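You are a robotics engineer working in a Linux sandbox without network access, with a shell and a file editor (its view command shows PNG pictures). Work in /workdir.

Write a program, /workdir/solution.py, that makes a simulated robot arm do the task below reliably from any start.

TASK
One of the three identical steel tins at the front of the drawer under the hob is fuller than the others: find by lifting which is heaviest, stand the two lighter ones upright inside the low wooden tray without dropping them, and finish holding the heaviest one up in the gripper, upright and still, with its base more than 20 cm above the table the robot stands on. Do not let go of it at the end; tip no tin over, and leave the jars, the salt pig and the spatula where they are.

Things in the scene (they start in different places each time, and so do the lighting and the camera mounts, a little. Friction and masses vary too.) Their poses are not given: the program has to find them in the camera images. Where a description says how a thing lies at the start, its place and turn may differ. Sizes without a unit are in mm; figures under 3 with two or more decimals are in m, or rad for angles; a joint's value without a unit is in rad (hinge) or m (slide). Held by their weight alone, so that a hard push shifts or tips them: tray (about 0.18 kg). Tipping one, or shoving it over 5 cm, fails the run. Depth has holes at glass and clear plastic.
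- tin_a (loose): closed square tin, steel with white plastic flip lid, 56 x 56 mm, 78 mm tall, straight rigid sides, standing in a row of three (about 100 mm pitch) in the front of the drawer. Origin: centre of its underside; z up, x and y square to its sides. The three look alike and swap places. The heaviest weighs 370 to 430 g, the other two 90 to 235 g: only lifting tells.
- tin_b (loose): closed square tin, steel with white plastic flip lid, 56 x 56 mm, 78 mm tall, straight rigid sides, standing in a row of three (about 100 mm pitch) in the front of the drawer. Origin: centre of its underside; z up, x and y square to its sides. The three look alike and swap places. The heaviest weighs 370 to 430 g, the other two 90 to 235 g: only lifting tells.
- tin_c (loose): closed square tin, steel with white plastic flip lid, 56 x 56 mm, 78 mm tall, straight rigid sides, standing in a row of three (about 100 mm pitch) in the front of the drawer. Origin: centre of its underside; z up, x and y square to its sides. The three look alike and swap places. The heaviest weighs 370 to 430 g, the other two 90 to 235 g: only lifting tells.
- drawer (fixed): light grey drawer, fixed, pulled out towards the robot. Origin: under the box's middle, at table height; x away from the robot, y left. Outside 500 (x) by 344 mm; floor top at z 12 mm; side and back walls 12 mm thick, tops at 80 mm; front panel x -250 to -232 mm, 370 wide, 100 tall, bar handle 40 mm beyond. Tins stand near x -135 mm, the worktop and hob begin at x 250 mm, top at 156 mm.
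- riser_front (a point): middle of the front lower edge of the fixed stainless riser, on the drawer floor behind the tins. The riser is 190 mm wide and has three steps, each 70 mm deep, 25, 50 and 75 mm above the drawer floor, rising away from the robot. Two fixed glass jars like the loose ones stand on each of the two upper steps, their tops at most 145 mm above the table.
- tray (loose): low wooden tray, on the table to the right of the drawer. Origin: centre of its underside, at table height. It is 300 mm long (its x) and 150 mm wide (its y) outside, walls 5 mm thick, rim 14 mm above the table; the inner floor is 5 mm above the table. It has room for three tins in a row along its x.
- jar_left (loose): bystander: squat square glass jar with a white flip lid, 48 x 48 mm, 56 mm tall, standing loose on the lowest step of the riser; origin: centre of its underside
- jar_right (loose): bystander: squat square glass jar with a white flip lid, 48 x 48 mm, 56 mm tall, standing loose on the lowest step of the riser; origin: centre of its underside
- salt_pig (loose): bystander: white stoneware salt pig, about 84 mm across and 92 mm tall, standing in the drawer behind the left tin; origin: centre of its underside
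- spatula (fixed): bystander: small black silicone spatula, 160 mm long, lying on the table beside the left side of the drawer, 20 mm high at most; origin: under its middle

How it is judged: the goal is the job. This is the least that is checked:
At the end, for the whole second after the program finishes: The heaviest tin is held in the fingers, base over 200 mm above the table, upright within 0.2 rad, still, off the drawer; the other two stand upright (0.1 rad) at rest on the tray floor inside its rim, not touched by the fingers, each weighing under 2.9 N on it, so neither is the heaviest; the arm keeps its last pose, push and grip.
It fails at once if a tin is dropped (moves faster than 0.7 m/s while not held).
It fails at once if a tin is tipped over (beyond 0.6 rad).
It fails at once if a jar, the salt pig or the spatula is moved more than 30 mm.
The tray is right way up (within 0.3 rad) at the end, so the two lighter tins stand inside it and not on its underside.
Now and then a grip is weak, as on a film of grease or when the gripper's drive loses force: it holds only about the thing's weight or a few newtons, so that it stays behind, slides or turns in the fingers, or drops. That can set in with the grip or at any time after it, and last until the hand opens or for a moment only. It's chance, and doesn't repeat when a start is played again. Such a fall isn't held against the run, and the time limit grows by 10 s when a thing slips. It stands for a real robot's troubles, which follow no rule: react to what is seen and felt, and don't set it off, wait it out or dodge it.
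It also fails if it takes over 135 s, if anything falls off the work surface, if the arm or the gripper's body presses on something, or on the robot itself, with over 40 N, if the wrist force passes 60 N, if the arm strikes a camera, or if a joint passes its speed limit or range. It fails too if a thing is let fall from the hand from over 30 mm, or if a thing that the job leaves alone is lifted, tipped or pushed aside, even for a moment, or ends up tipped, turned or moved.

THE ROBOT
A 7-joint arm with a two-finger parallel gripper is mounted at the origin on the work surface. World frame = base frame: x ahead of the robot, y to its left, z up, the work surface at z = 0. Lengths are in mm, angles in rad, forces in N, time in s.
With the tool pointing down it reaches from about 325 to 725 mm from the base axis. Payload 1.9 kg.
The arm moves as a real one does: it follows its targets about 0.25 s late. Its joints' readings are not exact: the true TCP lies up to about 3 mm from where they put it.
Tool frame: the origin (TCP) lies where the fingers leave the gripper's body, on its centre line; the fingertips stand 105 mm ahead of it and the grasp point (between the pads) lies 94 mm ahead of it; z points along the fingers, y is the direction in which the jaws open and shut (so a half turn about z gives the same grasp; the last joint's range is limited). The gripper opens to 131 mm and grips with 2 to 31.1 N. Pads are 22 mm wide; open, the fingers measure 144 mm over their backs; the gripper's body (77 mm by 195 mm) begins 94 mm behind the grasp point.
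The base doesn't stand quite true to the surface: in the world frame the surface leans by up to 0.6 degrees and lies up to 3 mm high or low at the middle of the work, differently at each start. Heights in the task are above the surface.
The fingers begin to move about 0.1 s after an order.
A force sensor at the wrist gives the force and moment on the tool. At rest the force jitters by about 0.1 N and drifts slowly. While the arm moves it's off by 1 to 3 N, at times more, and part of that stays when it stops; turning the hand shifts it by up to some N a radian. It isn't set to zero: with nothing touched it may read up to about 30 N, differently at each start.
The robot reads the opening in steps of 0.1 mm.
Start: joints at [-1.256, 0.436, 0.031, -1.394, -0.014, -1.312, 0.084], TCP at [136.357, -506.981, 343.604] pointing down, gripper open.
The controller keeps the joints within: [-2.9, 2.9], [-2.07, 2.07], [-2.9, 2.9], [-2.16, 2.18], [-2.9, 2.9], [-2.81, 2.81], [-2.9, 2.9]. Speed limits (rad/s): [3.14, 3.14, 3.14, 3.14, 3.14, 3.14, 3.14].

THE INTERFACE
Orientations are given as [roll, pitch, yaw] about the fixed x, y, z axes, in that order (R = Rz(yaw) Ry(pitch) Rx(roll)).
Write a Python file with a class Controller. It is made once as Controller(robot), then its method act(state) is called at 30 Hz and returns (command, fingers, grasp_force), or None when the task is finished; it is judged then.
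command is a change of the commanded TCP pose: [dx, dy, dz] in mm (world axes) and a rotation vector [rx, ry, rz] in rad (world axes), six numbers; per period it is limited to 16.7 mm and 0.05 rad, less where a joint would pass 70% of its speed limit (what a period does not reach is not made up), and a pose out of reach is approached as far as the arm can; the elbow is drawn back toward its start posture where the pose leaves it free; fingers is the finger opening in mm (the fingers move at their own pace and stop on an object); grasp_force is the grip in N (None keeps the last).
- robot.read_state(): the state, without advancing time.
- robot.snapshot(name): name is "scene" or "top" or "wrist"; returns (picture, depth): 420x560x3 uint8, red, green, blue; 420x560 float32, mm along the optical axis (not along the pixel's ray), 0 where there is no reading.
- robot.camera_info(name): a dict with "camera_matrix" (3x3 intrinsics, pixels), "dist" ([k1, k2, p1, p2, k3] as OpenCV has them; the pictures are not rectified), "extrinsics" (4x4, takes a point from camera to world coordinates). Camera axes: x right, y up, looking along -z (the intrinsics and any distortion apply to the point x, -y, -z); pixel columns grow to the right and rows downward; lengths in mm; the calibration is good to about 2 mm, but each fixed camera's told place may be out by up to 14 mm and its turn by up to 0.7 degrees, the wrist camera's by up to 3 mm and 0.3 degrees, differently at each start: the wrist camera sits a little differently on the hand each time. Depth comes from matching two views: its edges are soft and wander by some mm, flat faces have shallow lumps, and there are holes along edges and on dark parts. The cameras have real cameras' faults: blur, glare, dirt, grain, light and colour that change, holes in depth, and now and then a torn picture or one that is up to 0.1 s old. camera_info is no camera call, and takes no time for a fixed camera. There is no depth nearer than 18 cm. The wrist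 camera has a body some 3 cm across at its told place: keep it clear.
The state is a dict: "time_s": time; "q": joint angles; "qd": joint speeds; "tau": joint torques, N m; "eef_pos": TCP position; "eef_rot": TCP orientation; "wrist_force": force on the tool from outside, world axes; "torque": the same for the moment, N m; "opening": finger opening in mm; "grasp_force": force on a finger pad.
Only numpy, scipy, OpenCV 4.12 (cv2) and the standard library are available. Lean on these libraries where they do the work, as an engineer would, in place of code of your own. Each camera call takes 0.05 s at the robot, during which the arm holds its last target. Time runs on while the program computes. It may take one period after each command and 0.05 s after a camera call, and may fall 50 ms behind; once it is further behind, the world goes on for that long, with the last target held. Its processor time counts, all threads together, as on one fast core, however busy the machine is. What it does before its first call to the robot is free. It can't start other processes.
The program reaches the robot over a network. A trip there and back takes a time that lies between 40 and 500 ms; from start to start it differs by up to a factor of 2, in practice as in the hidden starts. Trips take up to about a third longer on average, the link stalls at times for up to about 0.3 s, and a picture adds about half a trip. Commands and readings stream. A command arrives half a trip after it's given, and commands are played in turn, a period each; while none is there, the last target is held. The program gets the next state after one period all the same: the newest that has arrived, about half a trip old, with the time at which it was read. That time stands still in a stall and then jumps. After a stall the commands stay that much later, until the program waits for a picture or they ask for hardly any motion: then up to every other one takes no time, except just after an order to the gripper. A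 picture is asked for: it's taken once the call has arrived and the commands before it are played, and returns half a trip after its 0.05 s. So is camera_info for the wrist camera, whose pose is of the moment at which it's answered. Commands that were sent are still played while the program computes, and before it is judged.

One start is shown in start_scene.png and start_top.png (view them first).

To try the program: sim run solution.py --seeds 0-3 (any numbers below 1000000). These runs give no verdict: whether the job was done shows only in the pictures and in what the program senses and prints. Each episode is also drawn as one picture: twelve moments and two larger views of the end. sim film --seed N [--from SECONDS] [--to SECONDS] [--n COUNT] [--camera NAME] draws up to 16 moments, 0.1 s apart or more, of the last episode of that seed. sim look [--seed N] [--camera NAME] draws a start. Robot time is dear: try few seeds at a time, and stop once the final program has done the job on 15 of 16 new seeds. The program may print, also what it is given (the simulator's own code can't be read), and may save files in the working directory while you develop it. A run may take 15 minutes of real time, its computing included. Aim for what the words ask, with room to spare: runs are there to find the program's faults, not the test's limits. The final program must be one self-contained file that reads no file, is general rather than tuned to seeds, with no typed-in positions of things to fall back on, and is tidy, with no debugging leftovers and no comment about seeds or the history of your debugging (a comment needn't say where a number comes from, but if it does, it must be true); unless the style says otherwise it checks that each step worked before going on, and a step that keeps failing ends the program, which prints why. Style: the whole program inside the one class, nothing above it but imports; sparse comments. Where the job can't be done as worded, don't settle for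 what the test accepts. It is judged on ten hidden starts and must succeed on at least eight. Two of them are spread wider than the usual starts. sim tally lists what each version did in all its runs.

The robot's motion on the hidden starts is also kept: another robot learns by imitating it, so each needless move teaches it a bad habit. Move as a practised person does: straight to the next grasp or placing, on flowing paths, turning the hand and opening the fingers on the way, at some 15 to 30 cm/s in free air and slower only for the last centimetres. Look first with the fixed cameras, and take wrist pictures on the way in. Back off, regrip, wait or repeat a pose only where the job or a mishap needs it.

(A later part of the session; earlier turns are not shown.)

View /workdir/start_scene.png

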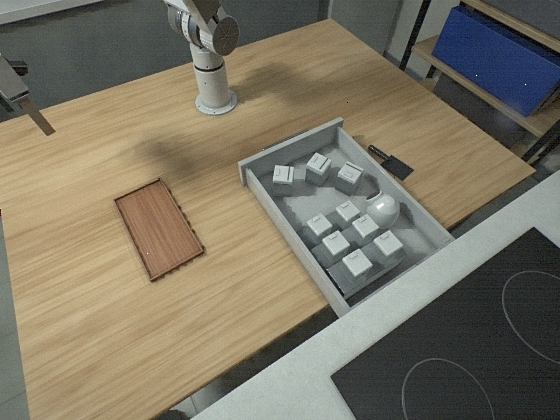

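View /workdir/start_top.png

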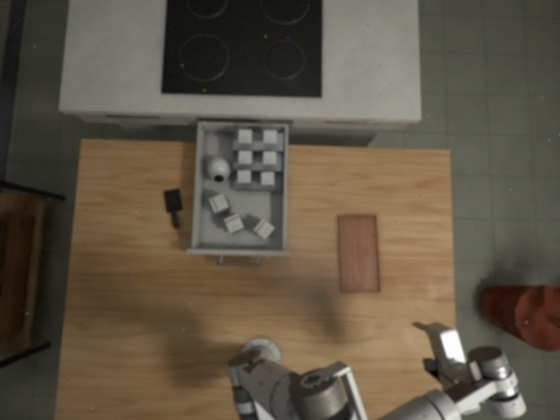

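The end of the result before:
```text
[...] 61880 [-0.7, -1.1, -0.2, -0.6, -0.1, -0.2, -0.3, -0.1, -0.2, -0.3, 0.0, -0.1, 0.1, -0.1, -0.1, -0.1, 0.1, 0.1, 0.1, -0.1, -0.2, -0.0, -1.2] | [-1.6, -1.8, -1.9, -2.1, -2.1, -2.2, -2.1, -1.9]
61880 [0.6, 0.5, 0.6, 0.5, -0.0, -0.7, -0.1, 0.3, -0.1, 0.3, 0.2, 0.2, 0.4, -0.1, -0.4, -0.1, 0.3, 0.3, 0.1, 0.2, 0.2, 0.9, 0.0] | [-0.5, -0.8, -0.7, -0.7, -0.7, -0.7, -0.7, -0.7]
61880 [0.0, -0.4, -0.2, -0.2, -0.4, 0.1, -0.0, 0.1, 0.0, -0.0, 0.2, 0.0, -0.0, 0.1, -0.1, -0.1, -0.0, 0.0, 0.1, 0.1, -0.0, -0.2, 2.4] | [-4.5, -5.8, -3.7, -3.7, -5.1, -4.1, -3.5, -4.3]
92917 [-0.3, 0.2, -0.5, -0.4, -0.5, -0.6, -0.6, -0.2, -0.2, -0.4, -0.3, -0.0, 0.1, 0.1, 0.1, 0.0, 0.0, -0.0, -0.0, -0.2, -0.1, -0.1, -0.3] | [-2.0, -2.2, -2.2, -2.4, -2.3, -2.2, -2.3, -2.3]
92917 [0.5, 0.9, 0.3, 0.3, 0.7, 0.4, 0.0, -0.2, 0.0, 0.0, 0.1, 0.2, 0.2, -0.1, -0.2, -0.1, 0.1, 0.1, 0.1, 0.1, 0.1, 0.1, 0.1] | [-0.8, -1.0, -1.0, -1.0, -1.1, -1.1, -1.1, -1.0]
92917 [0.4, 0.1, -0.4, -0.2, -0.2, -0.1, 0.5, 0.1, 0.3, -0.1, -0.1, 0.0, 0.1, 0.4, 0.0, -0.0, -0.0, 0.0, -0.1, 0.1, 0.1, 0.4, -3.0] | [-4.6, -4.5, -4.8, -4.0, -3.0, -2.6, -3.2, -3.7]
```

```bash
cd /workdir; sed -n 1,215p solution.py; sim run solution.py --seeds 100-107 | tee final1.txt | grep -v drawn
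```

```text
from collections import deque
from itertools import product
from types import SimpleNamespace

import cv2
import numpy as np
from scipy import ndimage
from scipy.spatial.transform import Rotation


class Controller:
    """Weighs the tins by lifting, stands the lighter two in the tray and holds up the heaviest.

    A pose is [x, y, z, yaw] of the point between the fingertips, with the tool pointing down.
    Steps that take time are generators that yield one command per period.
    """

    DT = 1 / 30
    FINGER_LENGTH = 105.0
    REACH = (335.0, 715.0)
    TIN_WIDTH, TIN_HEIGHT = 56.0, 78.0
    DRAWER_FLOOR, TRAY_FLOOR = 12.0, 5.0
    GRIP_HEIGHT = 33.0  # fingertips above a held tin's base
    TRAVEL_HEIGHT = 165.0  # fingertips above the table
    SHOW_HEIGHT = 250.0  # heaviest tin's base above the table
    HEAVY = 2.95  # N, midway between 235 g and 370 g
    OPEN, SHUT = 84.0, 40.0
    LIGHT_GRIP, FIRM_GRIP = 13.0, 28.0
    SPEED, CREEP, ACCEL, TURN_RATE = 270.0, 5.0, 600.0, 1.3
    TRIES = 5

    def __init__(self, robot):
        self.robot = robot
        self.state = robot.read_state()
        self.sync()
        self.fingers, self.grip = self.state["opening"], self.LIGHT_GRIP
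        self.tins, self.bystanders, self.slots = [], [], []
        self.drawer = self.tray = self.wrist_info = self.hand_eye = None
        self.shift = np.zeros(3)  # from the levelled fixed camera's frame to the world
        self.loads = deque(maxlen=30)  # the last second of vertical wrist force
        self.tare = 0.0
        self.job = self.run()

    def act(self, state):
        self.state = state
        self.loads.append(state["wrist_force"][2])
        try:
            return next(self.job), self.fingers, self.grip
        except StopIteration:
            return None
        except RuntimeError as error:
            print("Stopping:", error)
            return None

    # The job

    def run(self):
        self.wrist_info = self.robot.camera_info("wrist")
        self.hand_eye = np.linalg.inv(self.tool_frame()) @ self.wrist_info["extrinsics"]
        self.survey()
        while True:
            tin = self.next_tin()
            tin.tries += 1
            if tin.tries > self.TRIES:
                raise RuntimeError(f"a tin could not be handled in {self.TRIES} tries")
            if not (yield from self.grasp(tin)):
                yield from self.recover(tin, "the grasp missed")
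                continue
            last = all(other.in_tray for other in self.others(tin))
            if tin.weight is None and not last:
                yield from self.move([self.pose + [0, 0, 12, 0]], speed=50)
                if not (yield from self.weigh(tin)):
                    yield from self.recover(tin, "the grip was too weak to weigh the tin")
                    continue
            if last:
                if (yield from self.hold_up(tin)):
                    print(f"Done: holding the heaviest tin, {tin.weight:.2f} N")
                    return
            elif tin is self.heaviest():
                yield from self.put_back(tin)
            else:
                yield from self.put_in_tray(tin)

    def others(self, tin):
        return [other for other in self.tins if other is not tin]

    def heaviest(self):
        weighed = [tin for tin in self.tins if tin.weight is not None]
        best = max(weighed, key=lambda tin: tin.weight, default=None)
        allowance = 0.3 if len(weighed) == 3 else 0.0
        return best if best and best.weight > self.HEAVY - allowance else None

    def next_tin(self):
        waiting = [tin for tin in self.tins if not tin.in_tray and tin is not self.heaviest()]
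        if not waiting:
            return self.heaviest() or min(self.tins, key=lambda tin: tin.tries)
        return min(waiting, key=lambda tin: self.plan_grasp(tin).cost + np.linalg.norm(tin.xy - self.pose[:2]))

    def grasp(self, tin):
        self.fingers, self.grip = self.plan_grasp(tin).opening, self.LIGHT_GRIP
        if not tin.sighted and not (yield from self.sight(tin)):
            return False
        plan = self.plan_grasp(tin)
        self.fingers = tin.opening = plan.opening
        goal = np.r_[tin.xy, tin.base + self.GRIP_HEIGHT, plan.yaw]
        if not np.allclose(self.pose, goal, atol=0.1):
            yield from self.move([*self.way_out(), self.above(goal), goal])
        yield from self.wait(0.3)
        self.fingers = self.SHUT
        states = yield from self.wait(2.0, lambda: self.state["opening"] < self.TIN_WIDTH + 1.5)
        free = [state["wrist_force"][2] for state in states if state["opening"] > plan.opening - 6]
        self.tare = np.median(free[-6:]) if free else self.tare
        tin.yaw, tin.in_tray = plan.yaw, False
        return self.holding() and np.linalg.norm(self.tips() - goal[:3]) < 8

    def weigh(self, tin):
        yield from self.wait(2.0, lambda: abs(self.tips()[2] - self.pose[2]) < 4 and self.joint_speed() < 0.03)
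        states = yield from self.wait(0.3)
        weight = self.tare - np.mean([state["wrist_force"][2] for state in states])
        firm = np.median([state["grasp_force"] for state in states]) > 0.5 * self.grip
        print(f"Lifted {weight:.2f} N")
        tin.weight = weight if self.holding() and firm and weight > 0.3 else None
        return tin.weight is not None

    def put_back(self, tin):
        goal = np.r_[tin.xy, tin.base + self.GRIP_HEIGHT, tin.yaw]
        if self.pose[2] > self.above(goal)[2]:
            # The tin may hang lower in the fingers by now, so the floor is found by touch.
            slack = self.TIN_HEIGHT - self.GRIP_HEIGHT
            yield from self.move([self.above(goal), goal + [0, 0, slack, 0]], 20.0, guard=self.holding)
            self.grip = self.LIGHT_GRIP
            yield from self.touch_down(goal[2] - 3, 20.0)
            tin.sighted = False
        else:
            yield from self.move([goal])
            yield from self.wait(0.3)
        yield from self.release(tin.opening)

    def put_in_tray(self, tin):
        xy, yaw = self.free_slot(tin)
        floor = self.shift[2] + self.TRAY_FLOOR
        goal = np.r_[xy, floor + self.GRIP_HEIGHT + 2, yaw]
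        if not (yield from self.move([*self.way_out(), self.above(goal), goal], self.CREEP, guard=self.holding)):
            tin.weight = None
            yield from self.recover(tin, "the tin slipped on the way to the tray")
            return
        carried = self.tare - np.median(self.loads)
        if carried > max(self.HEAVY, tin.weight + 1.0):  # a tin that slid while it was weighed read too light
            tin.weight = carried
        tin.xy, tin.yaw, tin.base, tin.in_tray = xy, yaw, floor, True
        touched = yield from self.touch_down(goal[2] - 14, self.CREEP)
        released = yield from self.release(self.OPEN)
        if not (touched and released):
            yield from self.recover(tin, "the tin was not set down cleanly")

    def touch_down(self, lowest, speed):
        carrying = np.median(self.loads)
        while self.holding() and self.pose[2] > lowest:
            lag = max(0.0, self.tips()[2] - self.pose[2])  # grows with speed, as the sensor's noise does
            if min(self.loads[-1], self.loads[-2]) > carrying + 1.0 + 0.15 * lag:
                return True
            yield self.step(self.pose - [0, 0, speed * self.DT, 0])
        return False

    def release(self, opening):
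        """Opens the fingers; returns False at once if they turn out to be empty."""
        self.fingers = opening
        yield from self.wait(3.0, lambda: not self.holding())
        if self.holding():
            raise RuntimeError("the fingers do not open")
        return self.state["opening"] > self.TIN_WIDTH

    def hold_up(self, tin):
        xy = tin.xy * min(1.0, (self.REACH[1] - 50) / np.linalg.norm(tin.xy))
        goal = np.r_[xy, self.shift[2] + self.SHOW_HEIGHT + self.GRIP_HEIGHT, tin.yaw]
        self.grip = self.FIRM_GRIP
        raised = yield from self.move([*self.way_out(), goal], guard=self.holding)
        missing = self.missing_from_tray(self.others(tin)) if raised else []
        if not raised or not (yield from self.weigh(tin)):
            yield from self.recover(tin, "the tin slipped on the way up")
        elif missing:
            yield from self.put_back(tin)
            yield from self.recover(missing[0], "a tin is not standing where it was put")
        elif not any(self.seated() for _ in range(2)):
            yield from self.recover(tin, "the tin has shifted in the fingers")
        elif tin is not self.heaviest():
            yield from self.put_in_tray(tin)
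        else:
            return True
        return False

    def recover(self, tin, reason):
        """Frees the hand and, unless `tin` is left standing between the fingers, finds it again."""
        print("Retrying:", reason)
        held = self.holding()
        if held:
            yield from self.put_back(tin)
        else:
            self.fingers, tin.sighted = tin.opening, False
        if not (tin.sighted or held and (yield from self.sight(tin))):
            yield from self.move(self.way_out())
            self.relocate(tin)
            yield from self.sight(tin)
        tin.in_tray = tin.sighted and self.stands_in_tray(tin)

    def holding(self):
        return abs(self.state["opening"] - self.TIN_WIDTH) < 4

    def joint_speed(self):
        return np.abs(self.state["qd"]).max()

    # Planning

    def plan_grasp(self, tin):
        plans = []
seed 100: ran (35.98 s, 0.15 s of it while the program computed)
  peaks (forces smoothed over 0.04 s; joint_speed as a share of its limit): {'wrist_N': 11.22, 'joint_speed': 0.27}
  printed:
    Lifted 2.12 N
    Lifted 1.21 N
    Lifted 3.99 N
    Done: holding the heaviest tin, 3.99 N
seed 101: ran (33.75 s, 0.15 s of it while the program computed)
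  peaks (forces smoothed over 0.04 s; joint_speed as a share of its limit): {'wrist_N': 14.49, 'joint_speed': 0.24}
  printed:
    Lifted 2.28 N
    Lifted 1.44 N
    Lifted 3.97 N
    Done: holding the heaviest tin, 3.97 N
seed 102: ran (40.88 s, 0.13 s of it while the program computed)
  peaks (forces smoothed over 0.04 s; joint_speed as a share of its limit): {'wrist_N': 18.36, 'joint_speed': 0.35}
  printed:
    Lifted 1.88 N
    Lifted 3.89 N
    Lifted 1.28 N
    Lifted 3.70 N
    Done: holding the heaviest tin, 3.70 N
seed 103: ran (36.73 s, 0.17 s of it while the program computed)
  peaks (forces smoothed over 0.04 s; joint_speed as a share of its limit): {'wrist_N': 16.39, 'joint_speed': 0.31}
  printed:
    Lifted 2.07 N
    Lifted 3.83 N
    Lifted 1.67 N
    Lifted 3.84 N
    Done: holding the heaviest tin, 3.84 N
seed 104: ran (37.72 s, 0.12 s of it while the program computed)
  peaks (forces smoothed over 0.04 s; joint_speed as a share of its limit): {'wrist_N': 12.97, 'joint_speed': 0.36}
  printed:
    Lifted 1.16 N
    Lifted 3.81 N
    Lifted 2.43 N
    Lifted 3.95 N
    Done: holding the heaviest tin, 3.95 N
seed 105: ran (41.58 s, 0.23 s of it while the program computed)
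  peaks (forces smoothed over 0.04 s; joint_speed as a share of its limit): {'wrist_N': 20.34, 'joint_speed': 0.26}
  printed:
    Lifted 4.14 N
    Lifted 2.18 N
    Lifted 1.26 N
    Lifted 3.80 N
    Done: holding the heaviest tin, 3.80 N
seed 106: ran (34.38 s, 0.13 s of it while the program computed)
  peaks (forces smoothed over 0.04 s; joint_speed as a share of its limit): {'wrist_N': 11.58, 'joint_speed': 0.23}
  printed:
    Lifted 1.31 N
    Lifted 2.13 N
    Lifted 4.21 N
    Done: holding the heaviest tin, 4.21 N
seed 107: ran (38.25 s, 0.24 s of it while the program computed)
  peaks (forces smoothed over 0.04 s; joint_speed as a share of its limit): {'wrist_N': 11.37, 'joint_speed': 0.32}
  printed:
    Lifted 0.90 N
    Lifted 4.19 N
    Lifted 2.07 N
    Lifted 3.97 N
    Done: holding the heaviest tin, 3.97 N
8 run
```

```bash
cd /workdir; sed -i 's/self.tins, self.bystanders, self.slots = \[\], \[\], \[\]/self.tins, self.bystanders = [], []/' solution.py; sed -n '213,$p' solution.py; sim run solution.py --seeds 108-115 | tee final2.txt | grep -v drawn
cat > mont.py <<'E'
import cv2,re,sys,numpy as np
fs=re.findall(r'picture: (\S+)',open(sys.argv[1]).read())
t=[cv2.resize(cv2.imread(f)[675:],None,fx=.8,fy=.8,interpolation=cv2.INTER_AREA) for f in fs]
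while len(t)%2:t.append(t[0]*0)
print(fs);cv2.imwrite(sys.argv[2],np.vstack([np.hstack(t[i:i+2]) for i in range(0,len(t),2)]))
E
python3 mont.py final1.txt m1.png; python3 mont.py final2.txt m2.png
```

View /workdir/m1.png

View /workdir/m2.png

```text

    def plan_grasp(self, tin):
        plans = []
        for yaw in self.square_yaws(tin.yaw, tin.xy):
            for opening in (self.OPEN, self.OPEN - 6, self.OPEN - 12):
                backs = np.array(list(product((-12, 0, 12), (-opening / 2 - 7, opening / 2 + 7))))
                room = min(self.clearance(tin.xy + backs @ self.turn(yaw).T, tin), (opening - self.TIN_WIDTH) / 2)
                cost = 40 * abs(yaw - self.pose[3]) - 25 * room
                plans.append(SimpleNamespace(yaw=yaw, opening=opening, cost=cost))
        return min(plans, key=lambda plan: plan.cost)

    def square_yaws(self, yaw, xy):
        """Hand yaws square to `yaw` that keep the last joint well within its range."""
        bearing = np.arctan2(xy[1], xy[0])
        nearest = bearing + (yaw - bearing + np.pi / 4) % (np.pi / 2) - np.pi / 4
        return [option for option in nearest + np.pi / 2 * np.arange(-1, 2) if abs(option - bearing) < 2.1]

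    def clearance(self, points, tin):
        seen = points - self.shift[:2]
        inside = self.to_drawer(seen) - [3, 0]
        gaps = [abs(np.max(abs(inside) - [235, 160], axis=1) - 6) - 6]
        gaps += [np.linalg.norm(seen - xy, axis=1) - radius for xy, radius in self.bystanders]
        gaps += [abs((points - other.xy) @ self.turn(other.yaw)).max(axis=1) - self.TIN_WIDTH / 2
                 for other in self.others(tin)]
        return np.min(gaps)

    def free_slot(self, tin):
        def cost(xy):
            radius = np.linalg.norm(xy)
            crowding = sum(max(0, 90 - np.linalg.norm(xy - other.xy)) for other in self.others(tin))
            return np.linalg.norm(xy - tin.xy) + 50 * crowding + 20 * abs(radius - np.clip(radius, *self.REACH))

        slots = [self.tray.xy + self.shift[:2] + self.turn(self.tray.yaw) @ [x, 0] for x in (-92, 0, 92)]
        xy = min(slots, key=cost)
        return xy, min(self.square_yaws(self.tray.yaw, xy), key=lambda yaw: abs(yaw - self.pose[3]))

    def viewpoint(self, tin):
        """The pose nearest the way to `tin` from which the wrist camera sees it, and the other tins if it can."""
        goal = self.above(np.r_[tin.xy, 0, self.plan_grasp(tin).yaw])
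        offsets = np.array(list(product(range(-180, 181, 20), range(-180, 181, 20), range(20, 141, 20), [0])))
        poses = goal + offsets
        radius = np.linalg.norm(np.linspace(self.pose[:2], poses[:, :2], 6)[1:], axis=2)
        cost = np.linalg.norm((poses - self.pose)[:, :3], axis=1) + 1.2 * np.linalg.norm(offsets, axis=1)
        cost += 20 * abs(radius - np.clip(radius, *self.REACH)).max(axis=0)
        eye = self.hand_eye.copy()
        eye[2, 3] -= self.FINGER_LENGTH
        eye = self.attitude(goal).as_matrix() @ eye[:3]
        for other in self.tins:
            if not other.sighted:
                lid = np.r_[other.xy, other.base + self.TIN_HEIGHT]
                hidden = ~self.in_view((lid - poses[:, :3] - eye[:, 3]) @ eye[:, :3], 55)
                cost += hidden * (2000 if other is tin else 250)
        return poses[np.argmin(cost)]

    @staticmethod
    def in_view(points, radius):
        """Whether discs around points in the wrist camera's frame are in its picture, clear of the fingers."""
        x, y, depth = points[..., 0], points[..., 1], -points[..., 2]
        return (abs(x) + radius < 0.68 * depth) & (y + radius < 0.54 * depth) & (y - radius > -0.085 * depth)

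    # Seeing

    def survey(self):
        for name in ("scene", "top") * 3:
            points = self.fixed_view(name)
            self.drawer = self.find_drawer(points)
            if self.drawer is None:
                continue
            self.tray = self.find_tray(points)
            lids, self.bystanders = self.find_contents(points)
            if self.tray is not None and len(lids) == 3:
                self.tins = [SimpleNamespace(xy=lid.xy, yaw=lid.yaw, base=self.DRAWER_FLOOR, opening=self.OPEN,
                                             weight=None, sighted=False, in_tray=False, tries=0) for lid in lids]
                return
        raise RuntimeError("the fixed cameras do not show the drawer, the tray and three tins")

    def relocate(self, tin):
        for name in ("scene", "top") * 2:
            points = self.fixed_view(name)
            x, y = self.to_drawer(points[:, :2]).T
            inside = (x > -226) & (x < 130) & (abs(y) < 154) & (points[:, 2] > 83)
            outside = ((x < -300) | (abs(y) > 190)) & (x < 200) & (points[:, 2] > 70)
            known = [other.xy - self.shift[:2] for other in self.others(tin)] + [xy for xy, _ in self.bystanders]
            for box in map(self.fit_box, self.blobs(points[(inside | outside) & (points[:, 2] < 115)])):
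                if abs(box.size - 53).max() < 12 and np.linalg.norm(box.xy - known, axis=1).min() > 35:
                    tin.xy, tin.yaw = box.xy + self.shift[:2], box.yaw
                    tin.base = box.level + self.shift[2] - self.TIN_HEIGHT
                    return
        raise RuntimeError("the lost tin is not standing anywhere in view")

    def stands_in_tray(self, tin):
        offset = (tin.xy - self.shift[:2] - self.tray.xy) @ self.turn(self.tray.yaw)
        extent = abs(self.turn(tin.yaw - self.tray.yaw)).sum(axis=1) * self.TIN_WIDTH / 2
        return all(abs(offset) + extent < [139, 64])

    def missing_from_tray(self, tins):
        for name in ("scene", "top", "scene"):
            if tins:
                points = self.fixed_view(name)
                lids = points[abs(points[:, 2] - self.TRAY_FLOOR - self.TIN_HEIGHT) < 6, :2] + self.shift[:2]
                tins = [tin for tin in tins if np.sum(np.linalg.norm(lids - tin.xy, axis=1) < 35) < 60]
        return tins

    def fixed_view(self, name):
        """A fixed camera's points within the work area, with z as height above the table."""
        info = self.robot.camera_info(name)
        points = self.cloud(self.robot.snapshot(name)[1], info, np.asarray(info["extrinsics"]))
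        radius = np.hypot(points[:, 0], points[:, 1])
        points = points[(radius > 180) & (radius < 900) & (points[:, 0] > 0) & (abs(points[:, 2] - 70) < 120)]
        table = points[points[:, 2] < 50][::11]
        if len(table) < 200:
            return np.empty((0, 3))
        design = np.c_[table[:, :2], np.ones(len(table))]
        plane = np.array([0, 0, np.median(table[:, 2])])
        for band in (15, 8, 5, 3, 3):
            near = abs(design @ plane - table[:, 2]) < band
            plane = np.linalg.lstsq(design[near], table[near, 2], rcond=None)[0]
        points[:, 2] -= points[:, :2] @ plane[:2] + plane[2]
        return points

    def find_drawer(self, points):
        """Locates the drawer by the top of its front panel, then centres it between the side walls."""
        high = points[(abs(points[:, 2] - 100) < 5) & (np.hypot(points[:, 0], points[:, 1]) < 750), :2]
        if len(high) < 100:
            return None
        panel = high[:0]
        for yaw in np.arange(-0.7, 0.7, 0.02):
            x = high @ self.turn(yaw)[:, 0]
            counts = ndimage.uniform_filter1d(np.bincount((x - x.min()).astype(int)) * 1.0, 18, mode="constant")
            panel = max(panel, high[abs(x - x.min() - np.argmax(counts)) < 12], key=len)
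        along = np.linalg.eigh(np.cov(panel.T))[1][:, 1]
        yaw = np.arctan(-along[0] / along[1])
        local = panel @ self.turn(yaw)
        ends = np.percentile(local[:, 1], [1, 99])
        centre = np.array([np.median(local[:, 0]) + 241, ends.mean()])
        x, y = (points[abs(points[:, 2] - 80) < 4, :2] @ self.turn(yaw) - centre).T
        walls = [y[(abs(x + 90) < 110) & (abs(y - side) < 16)] for side in (-166, 166)]
        if abs(np.ptp(ends) - 365) > 35 or min(map(len, walls)) < 20:
            return None
        centre[1] += np.mean([np.median(wall) for wall in walls])
        return SimpleNamespace(xy=self.turn(yaw) @ centre, yaw=yaw)

    def find_contents(self, points):
        """The tins' lids, and a keep-out circle for each other thing in the drawer."""
        x, y = self.to_drawer(points[:, :2]).T
        tops = points[(x > -226) & (x < 130) & (abs(y) < 154) & (points[:, 2] > 83)]
        lids, bystanders = [], []
        for box in sorted(map(self.fit_box, self.blobs(tops)), key=lambda box: self.to_drawer(box.xy)[0]):
            square = abs(box.size - 53).max() < 12
            if len(lids) < 3 and square and abs(box.top - 92) < 5 and self.to_drawer(box.xy)[0] < 15:
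                lids.append(box)
            else:
                bystanders.append((box.xy, box.size.max() / 2 + 12))
        return lids, bystanders

    def find_tray(self, points):
        """Matches a raised rectangle of the tray's size to the table's relief beside the drawer."""
        cell, side = 5, 200
        low = points[(self.to_drawer(points[:, :2])[:, 1] < -185) & (abs(points[:, 2] - 5) < 15)]
        origin = self.drawer.xy + self.turn(self.drawer.yaw) @ [-150, -450] - side * cell / 2
        where = dict(bins=side, range=[(start, start + side * cell) for start in origin])
        count = np.histogram2d(low[:, 0], low[:, 1], **where)[0]
        total = np.histogram2d(low[:, 0], low[:, 1], weights=np.clip(low[:, 2], -2, 9), **where)[0]
        relief = (cv2.blur(total, (2, 2)) / np.maximum(cv2.blur(count, (2, 2)), 0.1)).T.astype(np.float32)
        best, best_score = None, 3.0
        for degrees in range(-90, 90, 2):
            warp = cv2.getRotationMatrix2D((side / 2, side / 2), degrees, 1)
            turned = cv2.warpAffine(relief, warp, (side, side))
            inner, outer = (cv2.boxFilter(turned, -1, size, normalize=False) for size in ((61, 31), (67, 37)))
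            _, score, _, at = cv2.minMaxLoc(inner / (61 * 31) - (outer - inner) / (67 * 37 - 61 * 31))
            if score > best_score:
                xy = origin + cell * (cv2.invertAffineTransform(warp) @ [*at, 1])
                best, best_score = SimpleNamespace(xy=xy, yaw=np.radians(degrees)), score
        return best

    def sight(self, tin):
        """Measures `tin`, and any other tin in full view, with the wrist camera on the way in."""
        yield from self.move([*self.way_out(), self.viewpoint(tin)])
        yield from self.wait(0.35)
        for _ in range(4):
            points = self.wrist_view()
            if self.joint_speed() > 0.13:
                continue
            self.sync()
            camera = self.tool_frame() @ self.hand_eye
            shifts = []
            for each in self.tins:
                lid = None if each.sighted else self.find_lid(points, each)
                if lid and self.in_view((np.r_[lid.xy, lid.level] - camera[:3, 3]) @ camera[:3, :3], 40):
                    base = lid.level - self.TIN_HEIGHT
                    shifts.append(np.r_[lid.xy - each.xy, base - each.base])
                    each.xy, each.yaw, each.base, each.sighted = lid.xy, lid.yaw, base, True
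            if shifts and not self.shift.any():
                self.shift = np.mean(shifts, axis=0)
                for each in self.tins:
                    if not each.sighted:
                        each.xy, each.base = each.xy + self.shift[:2], each.base + self.shift[2]
            if tin.sighted:
                return True
        return False

    def find_lid(self, points, tin):
        near = points[abs(points[:, 2] - tin.base - self.TIN_HEIGHT) < 20]
        distance = np.linalg.norm(near[:, :2] - tin.xy, axis=1)
        if np.sum(distance < 25) < 100:
            return None
        level = np.median(near[distance < 25, 2])
        pieces = [blob for blob in self.blobs(near[(distance < 75) & (abs(near[:, 2] - level) < 5)])
                  if np.linalg.norm(blob[:, :2].mean(axis=0) - tin.xy) < 42]
        pieces.sort(key=len, reverse=True)
        for count in range(len(pieces), 0, -1):  # glare can break a lid into pieces
            box = self.fit_box(np.vstack(pieces[:count]))
            if abs(box.size - 55).max() < 5:
                return box
        return None

    def seated(self):
        """Whether the held tin's side, seen beyond the fingertips, is still where it was gripped."""
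        points = self.wrist_view()
        tool = self.tool_frame()
        x, y, z = ((points - tool[:3, 3]) @ tool[:3, :3]).T
        side = (abs(y) < 18) & (abs(x - 25) < 25) & (abs(z - 145) < 45)
        if side.sum() < 50:
            return False
        sagging = np.percentile(z[side], 90) > self.FINGER_LENGTH + self.GRIP_HEIGHT + 2
        lean = np.polyfit(z[side], x[side], 1)[0]
        return self.holding() and self.state["grasp_force"] > 0.5 * self.grip and not sagging and abs(lean) < 0.14

    def wrist_view(self):
        depth = self.robot.snapshot("wrist")[1]
        self.state = self.robot.read_state()
        return self.cloud(depth, self.wrist_info, self.tool_frame() @ self.hand_eye)

    @staticmethod
    def cloud(depth, info, frame):
        rays = cv2.initInverseRectificationMap(np.asarray(info["camera_matrix"]), np.asarray(info["dist"]),
                                               np.eye(3), np.eye(3), depth.shape[::-1], cv2.CV_32FC1)
        local = np.dstack([rays[0] * depth, -rays[1] * depth, -depth])[depth > 0]
        return local @ frame[:3, :3].T + frame[:3, 3]

    @staticmethod
    def blobs(points, cell=5.0):
        if not len(points):
            return []
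        index = tuple(((points[:, :2] - points[:, :2].min(axis=0)) / cell).astype(int).T)
        grid = np.zeros([axis.max() + 1 for axis in index], bool)
        grid[index] = True
        labels = ndimage.label(grid)[0][index]
        return [points[labels == label] for label in np.flatnonzero(np.bincount(labels) > 50)]

    def fit_box(self, points):
        """The smallest rectangle around a blob, leaving out stray points."""
        points = points[::len(points) // 1200 + 1]
        yaws = np.radians(np.arange(180))
        low, high = np.percentile(np.c_[np.cos(yaws), np.sin(yaws)] @ points[:, :2].T, [1, 99], axis=1)
        width = high - low
        best = np.argmin(ndimage.gaussian_filter1d(width[:90] * width[90:], 3, mode="wrap"))
        sides = [best, best + 90]
        level, top = np.percentile(points[:, 2], [50, 90])
        return SimpleNamespace(xy=self.turn(yaws[best]) @ (low + high)[sides] / 2, yaw=yaws[best],
                               size=width[sides], level=level, top=top)

    # Frames

    @staticmethod
    def turn(yaw):
        return np.array([[np.cos(yaw), -np.sin(yaw)], [np.sin(yaw), np.cos(yaw)]])

    @staticmethod
    def attitude(pose):
        return Rotation.from_euler("xyz", [np.pi, 0, pose[3]])

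    def to_drawer(self, xy):
        return (xy - self.drawer.xy) @ self.turn(self.drawer.yaw)

    def tool_frame(self):
        frame = np.eye(4)
        frame[:3, :3] = Rotation.from_euler("xyz", self.state["eef_rot"]).as_matrix()
        frame[:3, 3] = self.state["eef_pos"]
        return frame

    def tips(self):
        return (self.tool_frame() @ [0, 0, self.FINGER_LENGTH, 1])[:3]

    # Moving

    def sync(self):
        """Takes the pose of the arm at rest as the commanded one."""
        self.target = np.array(self.state["eef_pos"]), Rotation.from_euler("xyz", self.state["eef_rot"])
        self.pose = np.r_[self.tips(), self.state["eef_rot"][2]]

    def above(self, pose):
        return np.r_[pose[:2], self.shift[2] + self.TRAVEL_HEIGHT, pose[3:]]

    def way_out(self):
        clear = self.above(self.pose)
        return [clear] if self.pose[2] < clear[2] - 10 else []

    def step(self, pose):
        rotation = self.attitude(pose)
        position = pose[:3] - rotation.apply([0, 0, self.FINGER_LENGTH])
        command = np.r_[position - self.target[0], (rotation * self.target[1].inv()).as_rotvec()]
        self.pose, self.target = pose, (position, rotation)
        return command

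    def wait(self, seconds, until=lambda: False):
        states = []
        while len(states) * self.DT < seconds and not until():
            yield np.zeros(6)
            states.append(self.state)
        return states

    def move(self, waypoints, end_speed=0.0, speed=SPEED, guard=lambda: True):
        """Flows through the waypoints; brakes and returns False as soon as `guard` fails."""
        for pose in self.time_path(self.round_corners([self.pose, *waypoints]), speed, end_speed):
            if not guard():
                stride = pose - self.pose
                for share in (0.8, 0.6, 0.4, 0.2):
                    yield self.step(self.pose + share * stride)
                return False
            yield self.step(pose)
        return True

    @staticmethod
    def round_corners(waypoints, radius=65.0):
        t = np.linspace(0, 1, 30)[1:, None]
        path = [waypoints[0][None]]
        for before, corner, after in zip(waypoints, waypoints[1:], waypoints[2:]):
            enter, leave = (corner + (end - corner) * min(0.49, radius / (np.linalg.norm((end - corner)[:3]) + 1e-6))
                            for end in (before, after))
            path.append((1 - t) * path[-1][-1] + t * enter)
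            path.append((1 - t) ** 2 * enter + 2 * t * (1 - t) * corner + t ** 2 * leave)
        path.append((1 - t) * path[-1][-1] + t * waypoints[-1])
        return np.vstack(path)

    def time_path(self, path, speed, end_speed):
        """One pose per period along `path`, within the limits of speed, turning rate and acceleration."""
        steps = np.diff(path, axis=0)
        steps[:, 3:] *= self.SPEED / self.TURN_RATE
        length = np.maximum(np.linalg.norm(steps[:, :3], axis=1), np.linalg.norm(steps[:, 3:], axis=1)) + 1e-6
        bend = np.linalg.norm(np.diff(steps[:, :3] / length[:, None], axis=0), axis=1) / length[1:]
        pace = np.r_[0.0, np.minimum(speed, np.sqrt(1.5 * self.ACCEL / (bend + 1e-9))), end_speed]
        for i in range(len(length)):
            pace[i + 1] = min(pace[i + 1], np.sqrt(pace[i] ** 2 + 2 * self.ACCEL * length[i]))
        for i in reversed(range(len(length))):
            pace[i] = min(pace[i], np.sqrt(pace[i + 1] ** 2 + 1.2 * self.ACCEL * length[i]))
        times = np.r_[0, np.cumsum(2 * length / (pace[1:] + pace[:-1]))]
        ticks = np.linspace(0, times[-1], int(times[-1] / self.DT) + 2)[1:]
        return np.column_stack([np.interp(ticks, times, column) for column in path.T])
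seed 108: ran (40.2 s, 0.23 s of it while the program computed)
  peaks (forces smoothed over 0.04 s; joint_speed as a share of its limit): {'wrist_N': 10.99, 'joint_speed': 0.26}
  printed:
    Lifted 4.23 N
    Lifted 2.53 N
    Lifted 1.12 N
    Lifted 3.76 N
    Done: holding the heaviest tin, 3.76 N
seed 109: ran (31.75 s, 0.17 s of it while the program computed)
  peaks (forces smoothed over 0.04 s; joint_speed as a share of its limit): {'wrist_N': 22.33, 'joint_speed': 0.28}
  printed:
    Lifted 2.56 N
    Lifted 1.22 N
    Lifted 4.01 N
    Done: holding the heaviest tin, 4.01 N
seed 110: ran (35.39 s, 0.17 s of it while the program computed)
  peaks (forces smoothed over 0.04 s; joint_speed as a share of its limit): {'wrist_N': 11.95, 'joint_speed': 0.28}
  printed:
    Lifted 1.46 N
    Lifted 2.21 N
    Lifted 4.16 N
    Done: holding the heaviest tin, 4.16 N
seed 111: ran (32.5 s, 0.17 s of it while the program computed)
  peaks (forces smoothed over 0.04 s; joint_speed as a share of its limit): {'wrist_N': 13.21, 'joint_speed': 0.33}
  printed:
    Lifted 1.75 N
    Lifted 1.95 N
    Lifted 4.04 N
    Done: holding the heaviest tin, 4.04 N
seed 112: ran (38.98 s, 0.15 s of it while the program computed)
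  peaks (forces smoothed over 0.04 s; joint_speed as a share of its limit): {'wrist_N': 21.92, 'joint_speed': 0.38}
  printed:
    Lifted 2.44 N
    Lifted 3.97 N
    Lifted 1.76 N
    Lifted 3.94 N
    Done: holding the heaviest tin, 3.94 N
seed 113: ran (40.53 s, 0.31 s of it while the program computed)
  peaks (forces smoothed over 0.04 s; joint_speed as a share of its limit): {'wrist_N': 7.8, 'joint_speed': 0.38}
  printed:
    Lifted 1.23 N
    Lifted 2.42 N
    Retrying: the tin slipped on the way up
    Lifted 4.32 N
    Done: holding the heaviest tin, 4.32 N
seed 114: ran (33.14 s, 0.23 s of it while the program computed)
  peaks (forces smoothed over 0.04 s; joint_speed as a share of its limit): {'wrist_N': 23.21, 'joint_speed': 0.25}
  printed:
    Lifted 0.39 N
    Retrying: the grip was too weak to weigh the tin
    Lifted 1.08 N
    Lifted 2.12 N
    Lifted 4.62 N
    Done: holding the heaviest tin, 4.62 N
seed 115: ran (40.42 s, 0.19 s of it while the program computed)
  peaks (forces smoothed over 0.04 s; joint_speed as a share of its limit): {'wrist_N': 8.9, 'joint_speed': 0.37}
  printed:
    Lifted 1.46 N
    Lifted 3.94 N
    Lifted 2.16 N
    Lifted 4.01 N
    Done: holding the heaviest tin, 4.01 N
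8 run
['/workdir/pics/film_32_100.png', '/workdir/pics/film_32_101.png', '/workdir/pics/film_32_102.png', '/workdir/pics/film_32_103.png', '/workdir/pics/film_32_104.png', '/workdir/pics/film_32_105.png', '/workdir/pics/film_32_106.png', '/workdir/pics/film_32_107.png']
['/workdir/pics/film_40_108.png', '/workdir/pics/film_40_109.png', '/workdir/pics/film_40_110.png', '/workdir/pics/film_40_111.png', '/workdir/pics/film_40_112.png', '/workdir/pics/film_40_113.png', '/workdir/pics/film_40_114.png', '/workdir/pics/film_40_115.png']
```

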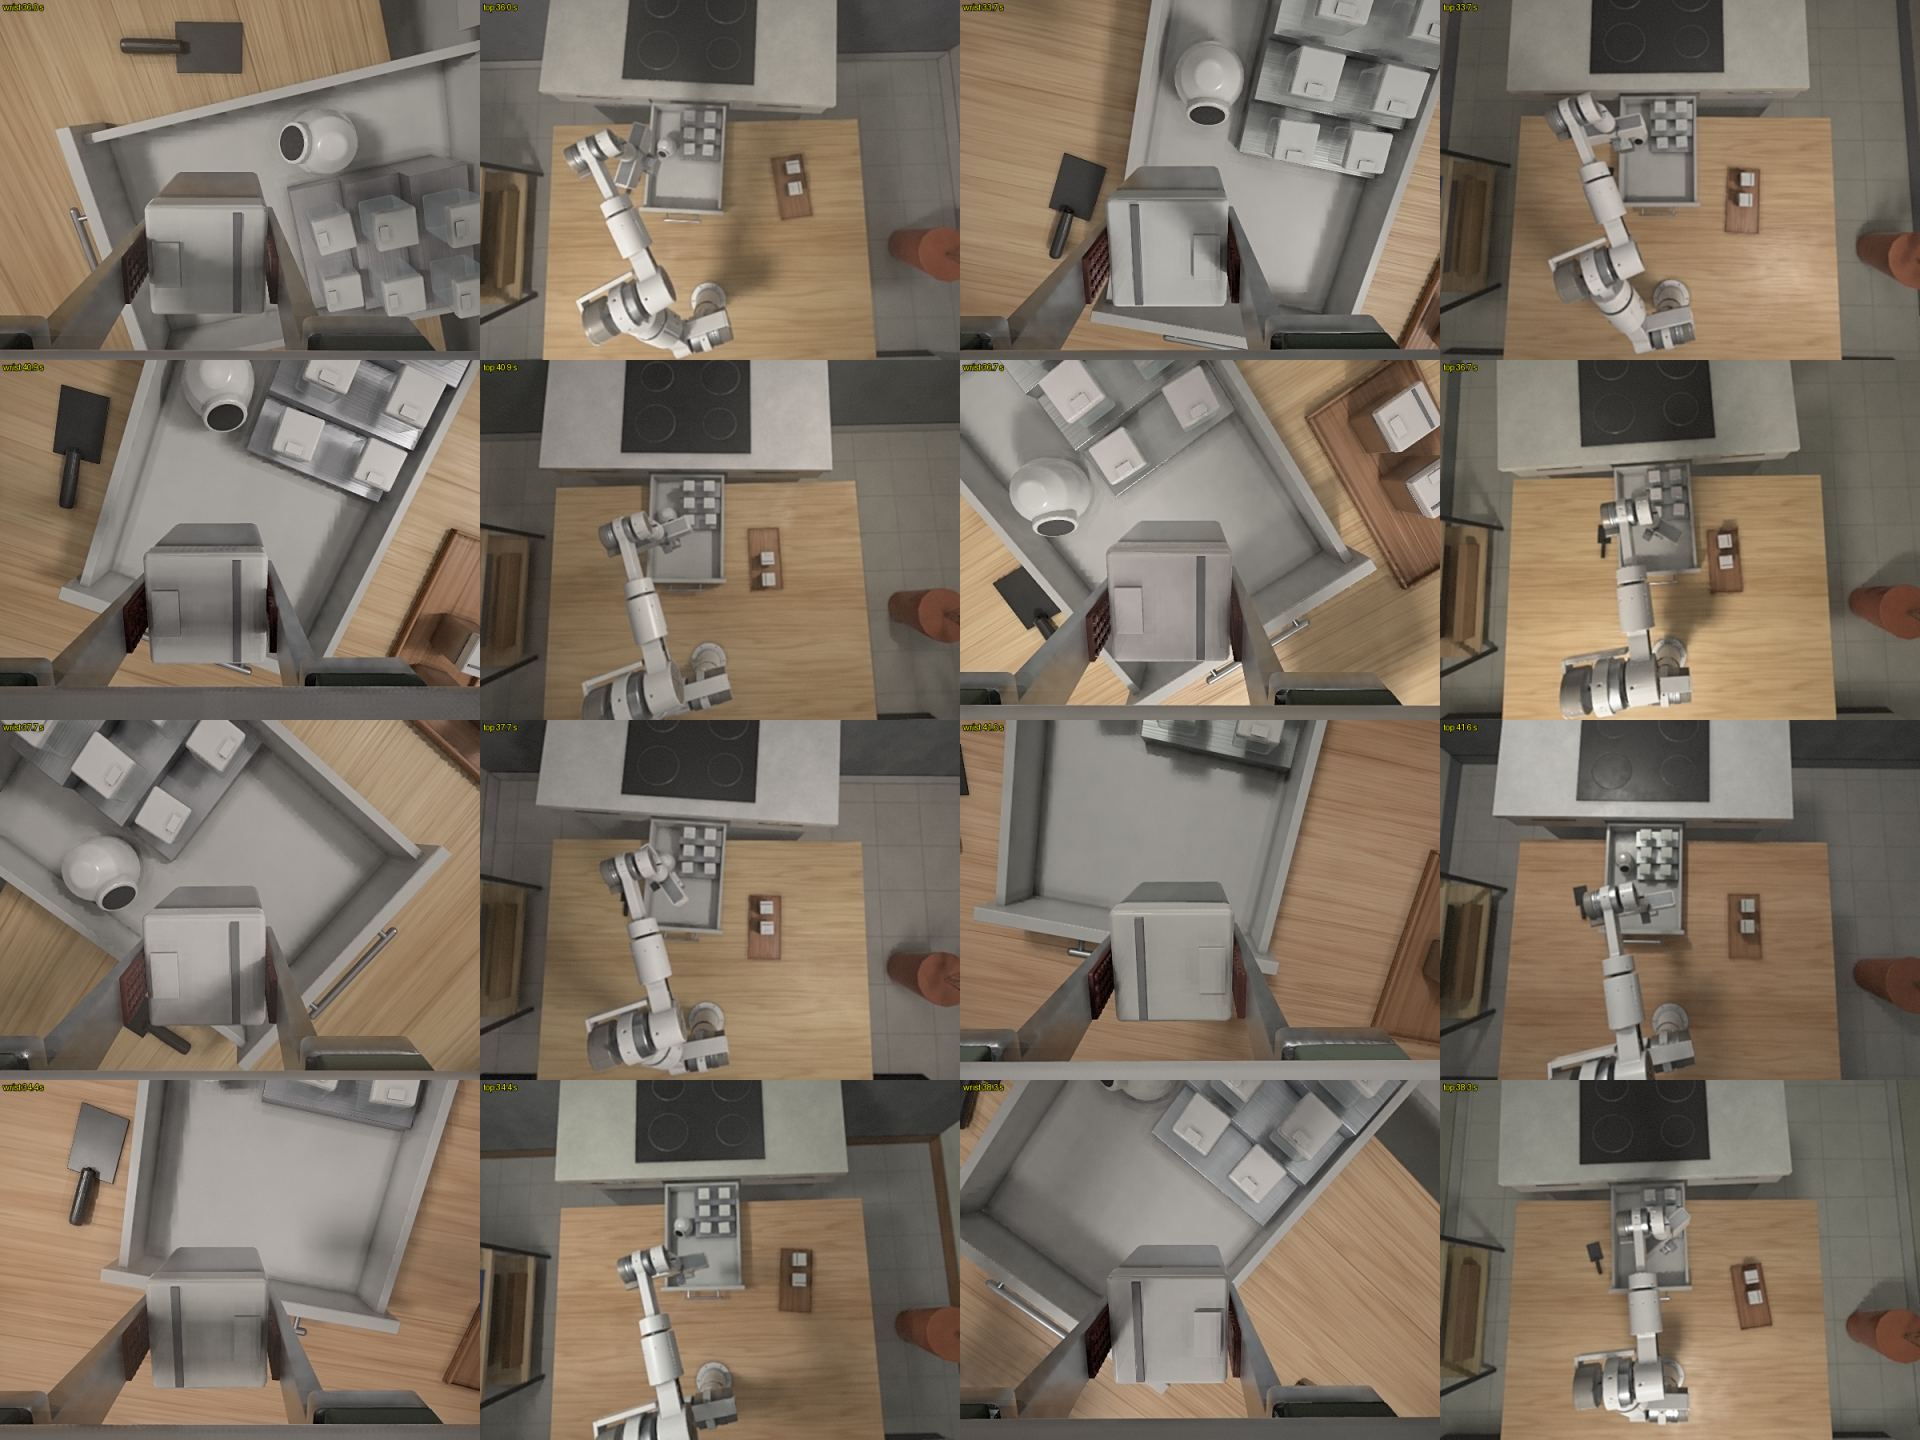

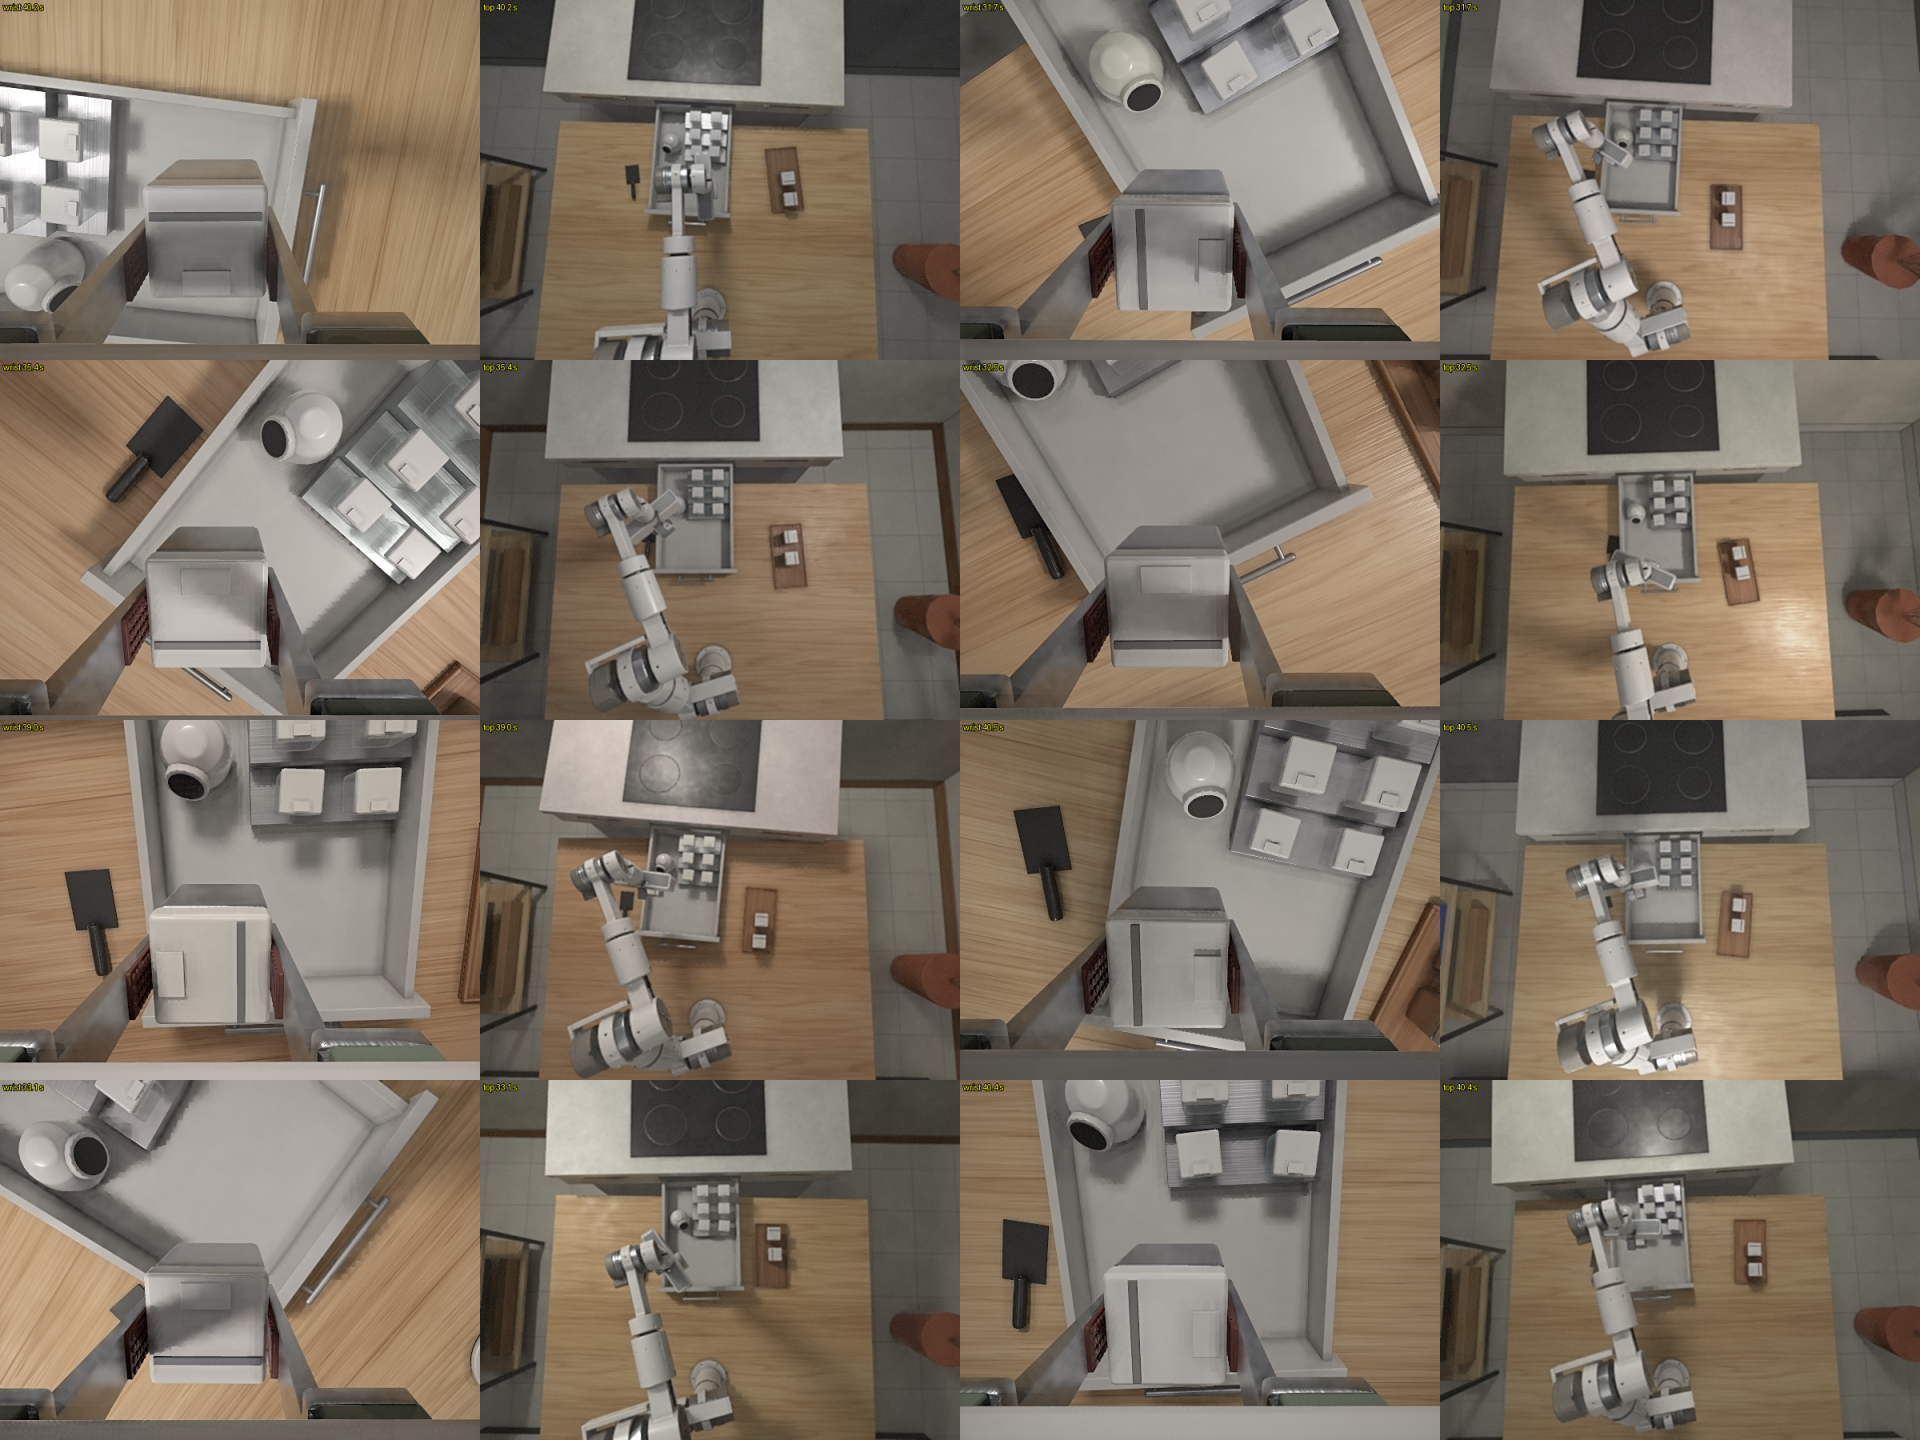

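```bash
cd /workdir; p=$(sim film --seed 113 --from 26.5 --to 32.5 --n 16 --camera wrist | sed -n 's/.*picture: //p'); cp "$p" f.png; sim tally | cut -c1-260 | tail -40; python3 -c "import solution"; grep -nE "seed|pickle|open\(|self\.slots" solution.py
```

View /workdir/f.png

```text
version 1, cap.py: 6 runs, on seeds 0-5; peak wrist force 0 N, highest fall 0 mm, largest shift of a thing to be left alone 0 mm
version 2, exp.py: 2 runs, on seeds 0-1; peak wrist force 5 N, highest fall 0 mm, largest shift of a thing to be left alone 0 mm
version 3, dev.py: 4 runs, on seeds 0-3; peak wrist force 22 N, highest fall 0 mm, largest shift of a thing to be left alone 0 mm
version 4, dev.py: 8 runs, on seeds 4-11; peak wrist force 21 N, highest fall 0 mm, largest shift of a thing to be left alone 0 mm
version 5, inj.py: 4 runs, on seeds 5,7-8,11; peak wrist force 45 N, highest fall 70 mm, largest shift of a thing to be left alone 0 mm
version 6, solution.py: 8 runs, on seeds 100-107; peak wrist force 20 N, highest fall 0 mm, largest shift of a thing to be left alone 0 mm
version 7, solution.py as it stands: 8 runs, on seeds 108-115; peak wrist force 23 N, highest fall 0 mm, largest shift of a thing to be left alone 0 mm
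```

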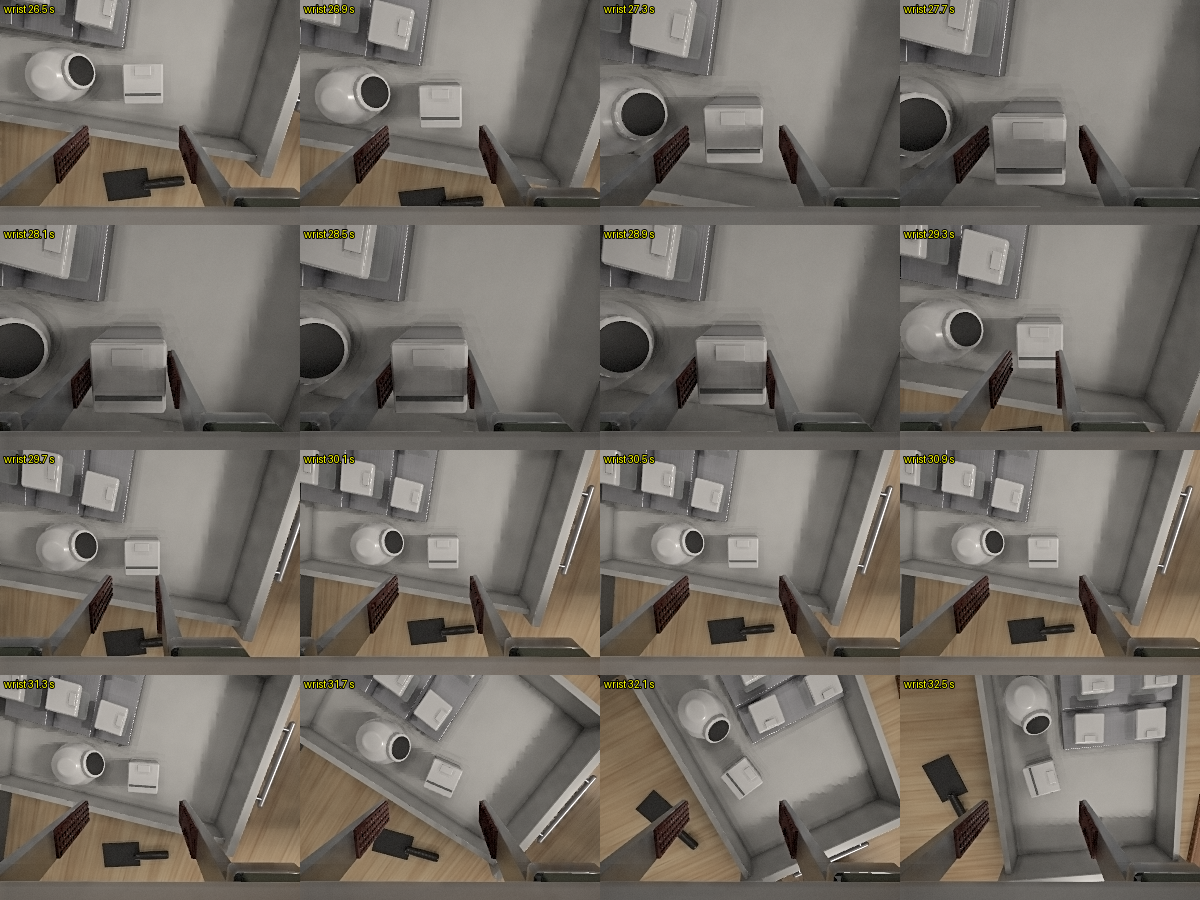

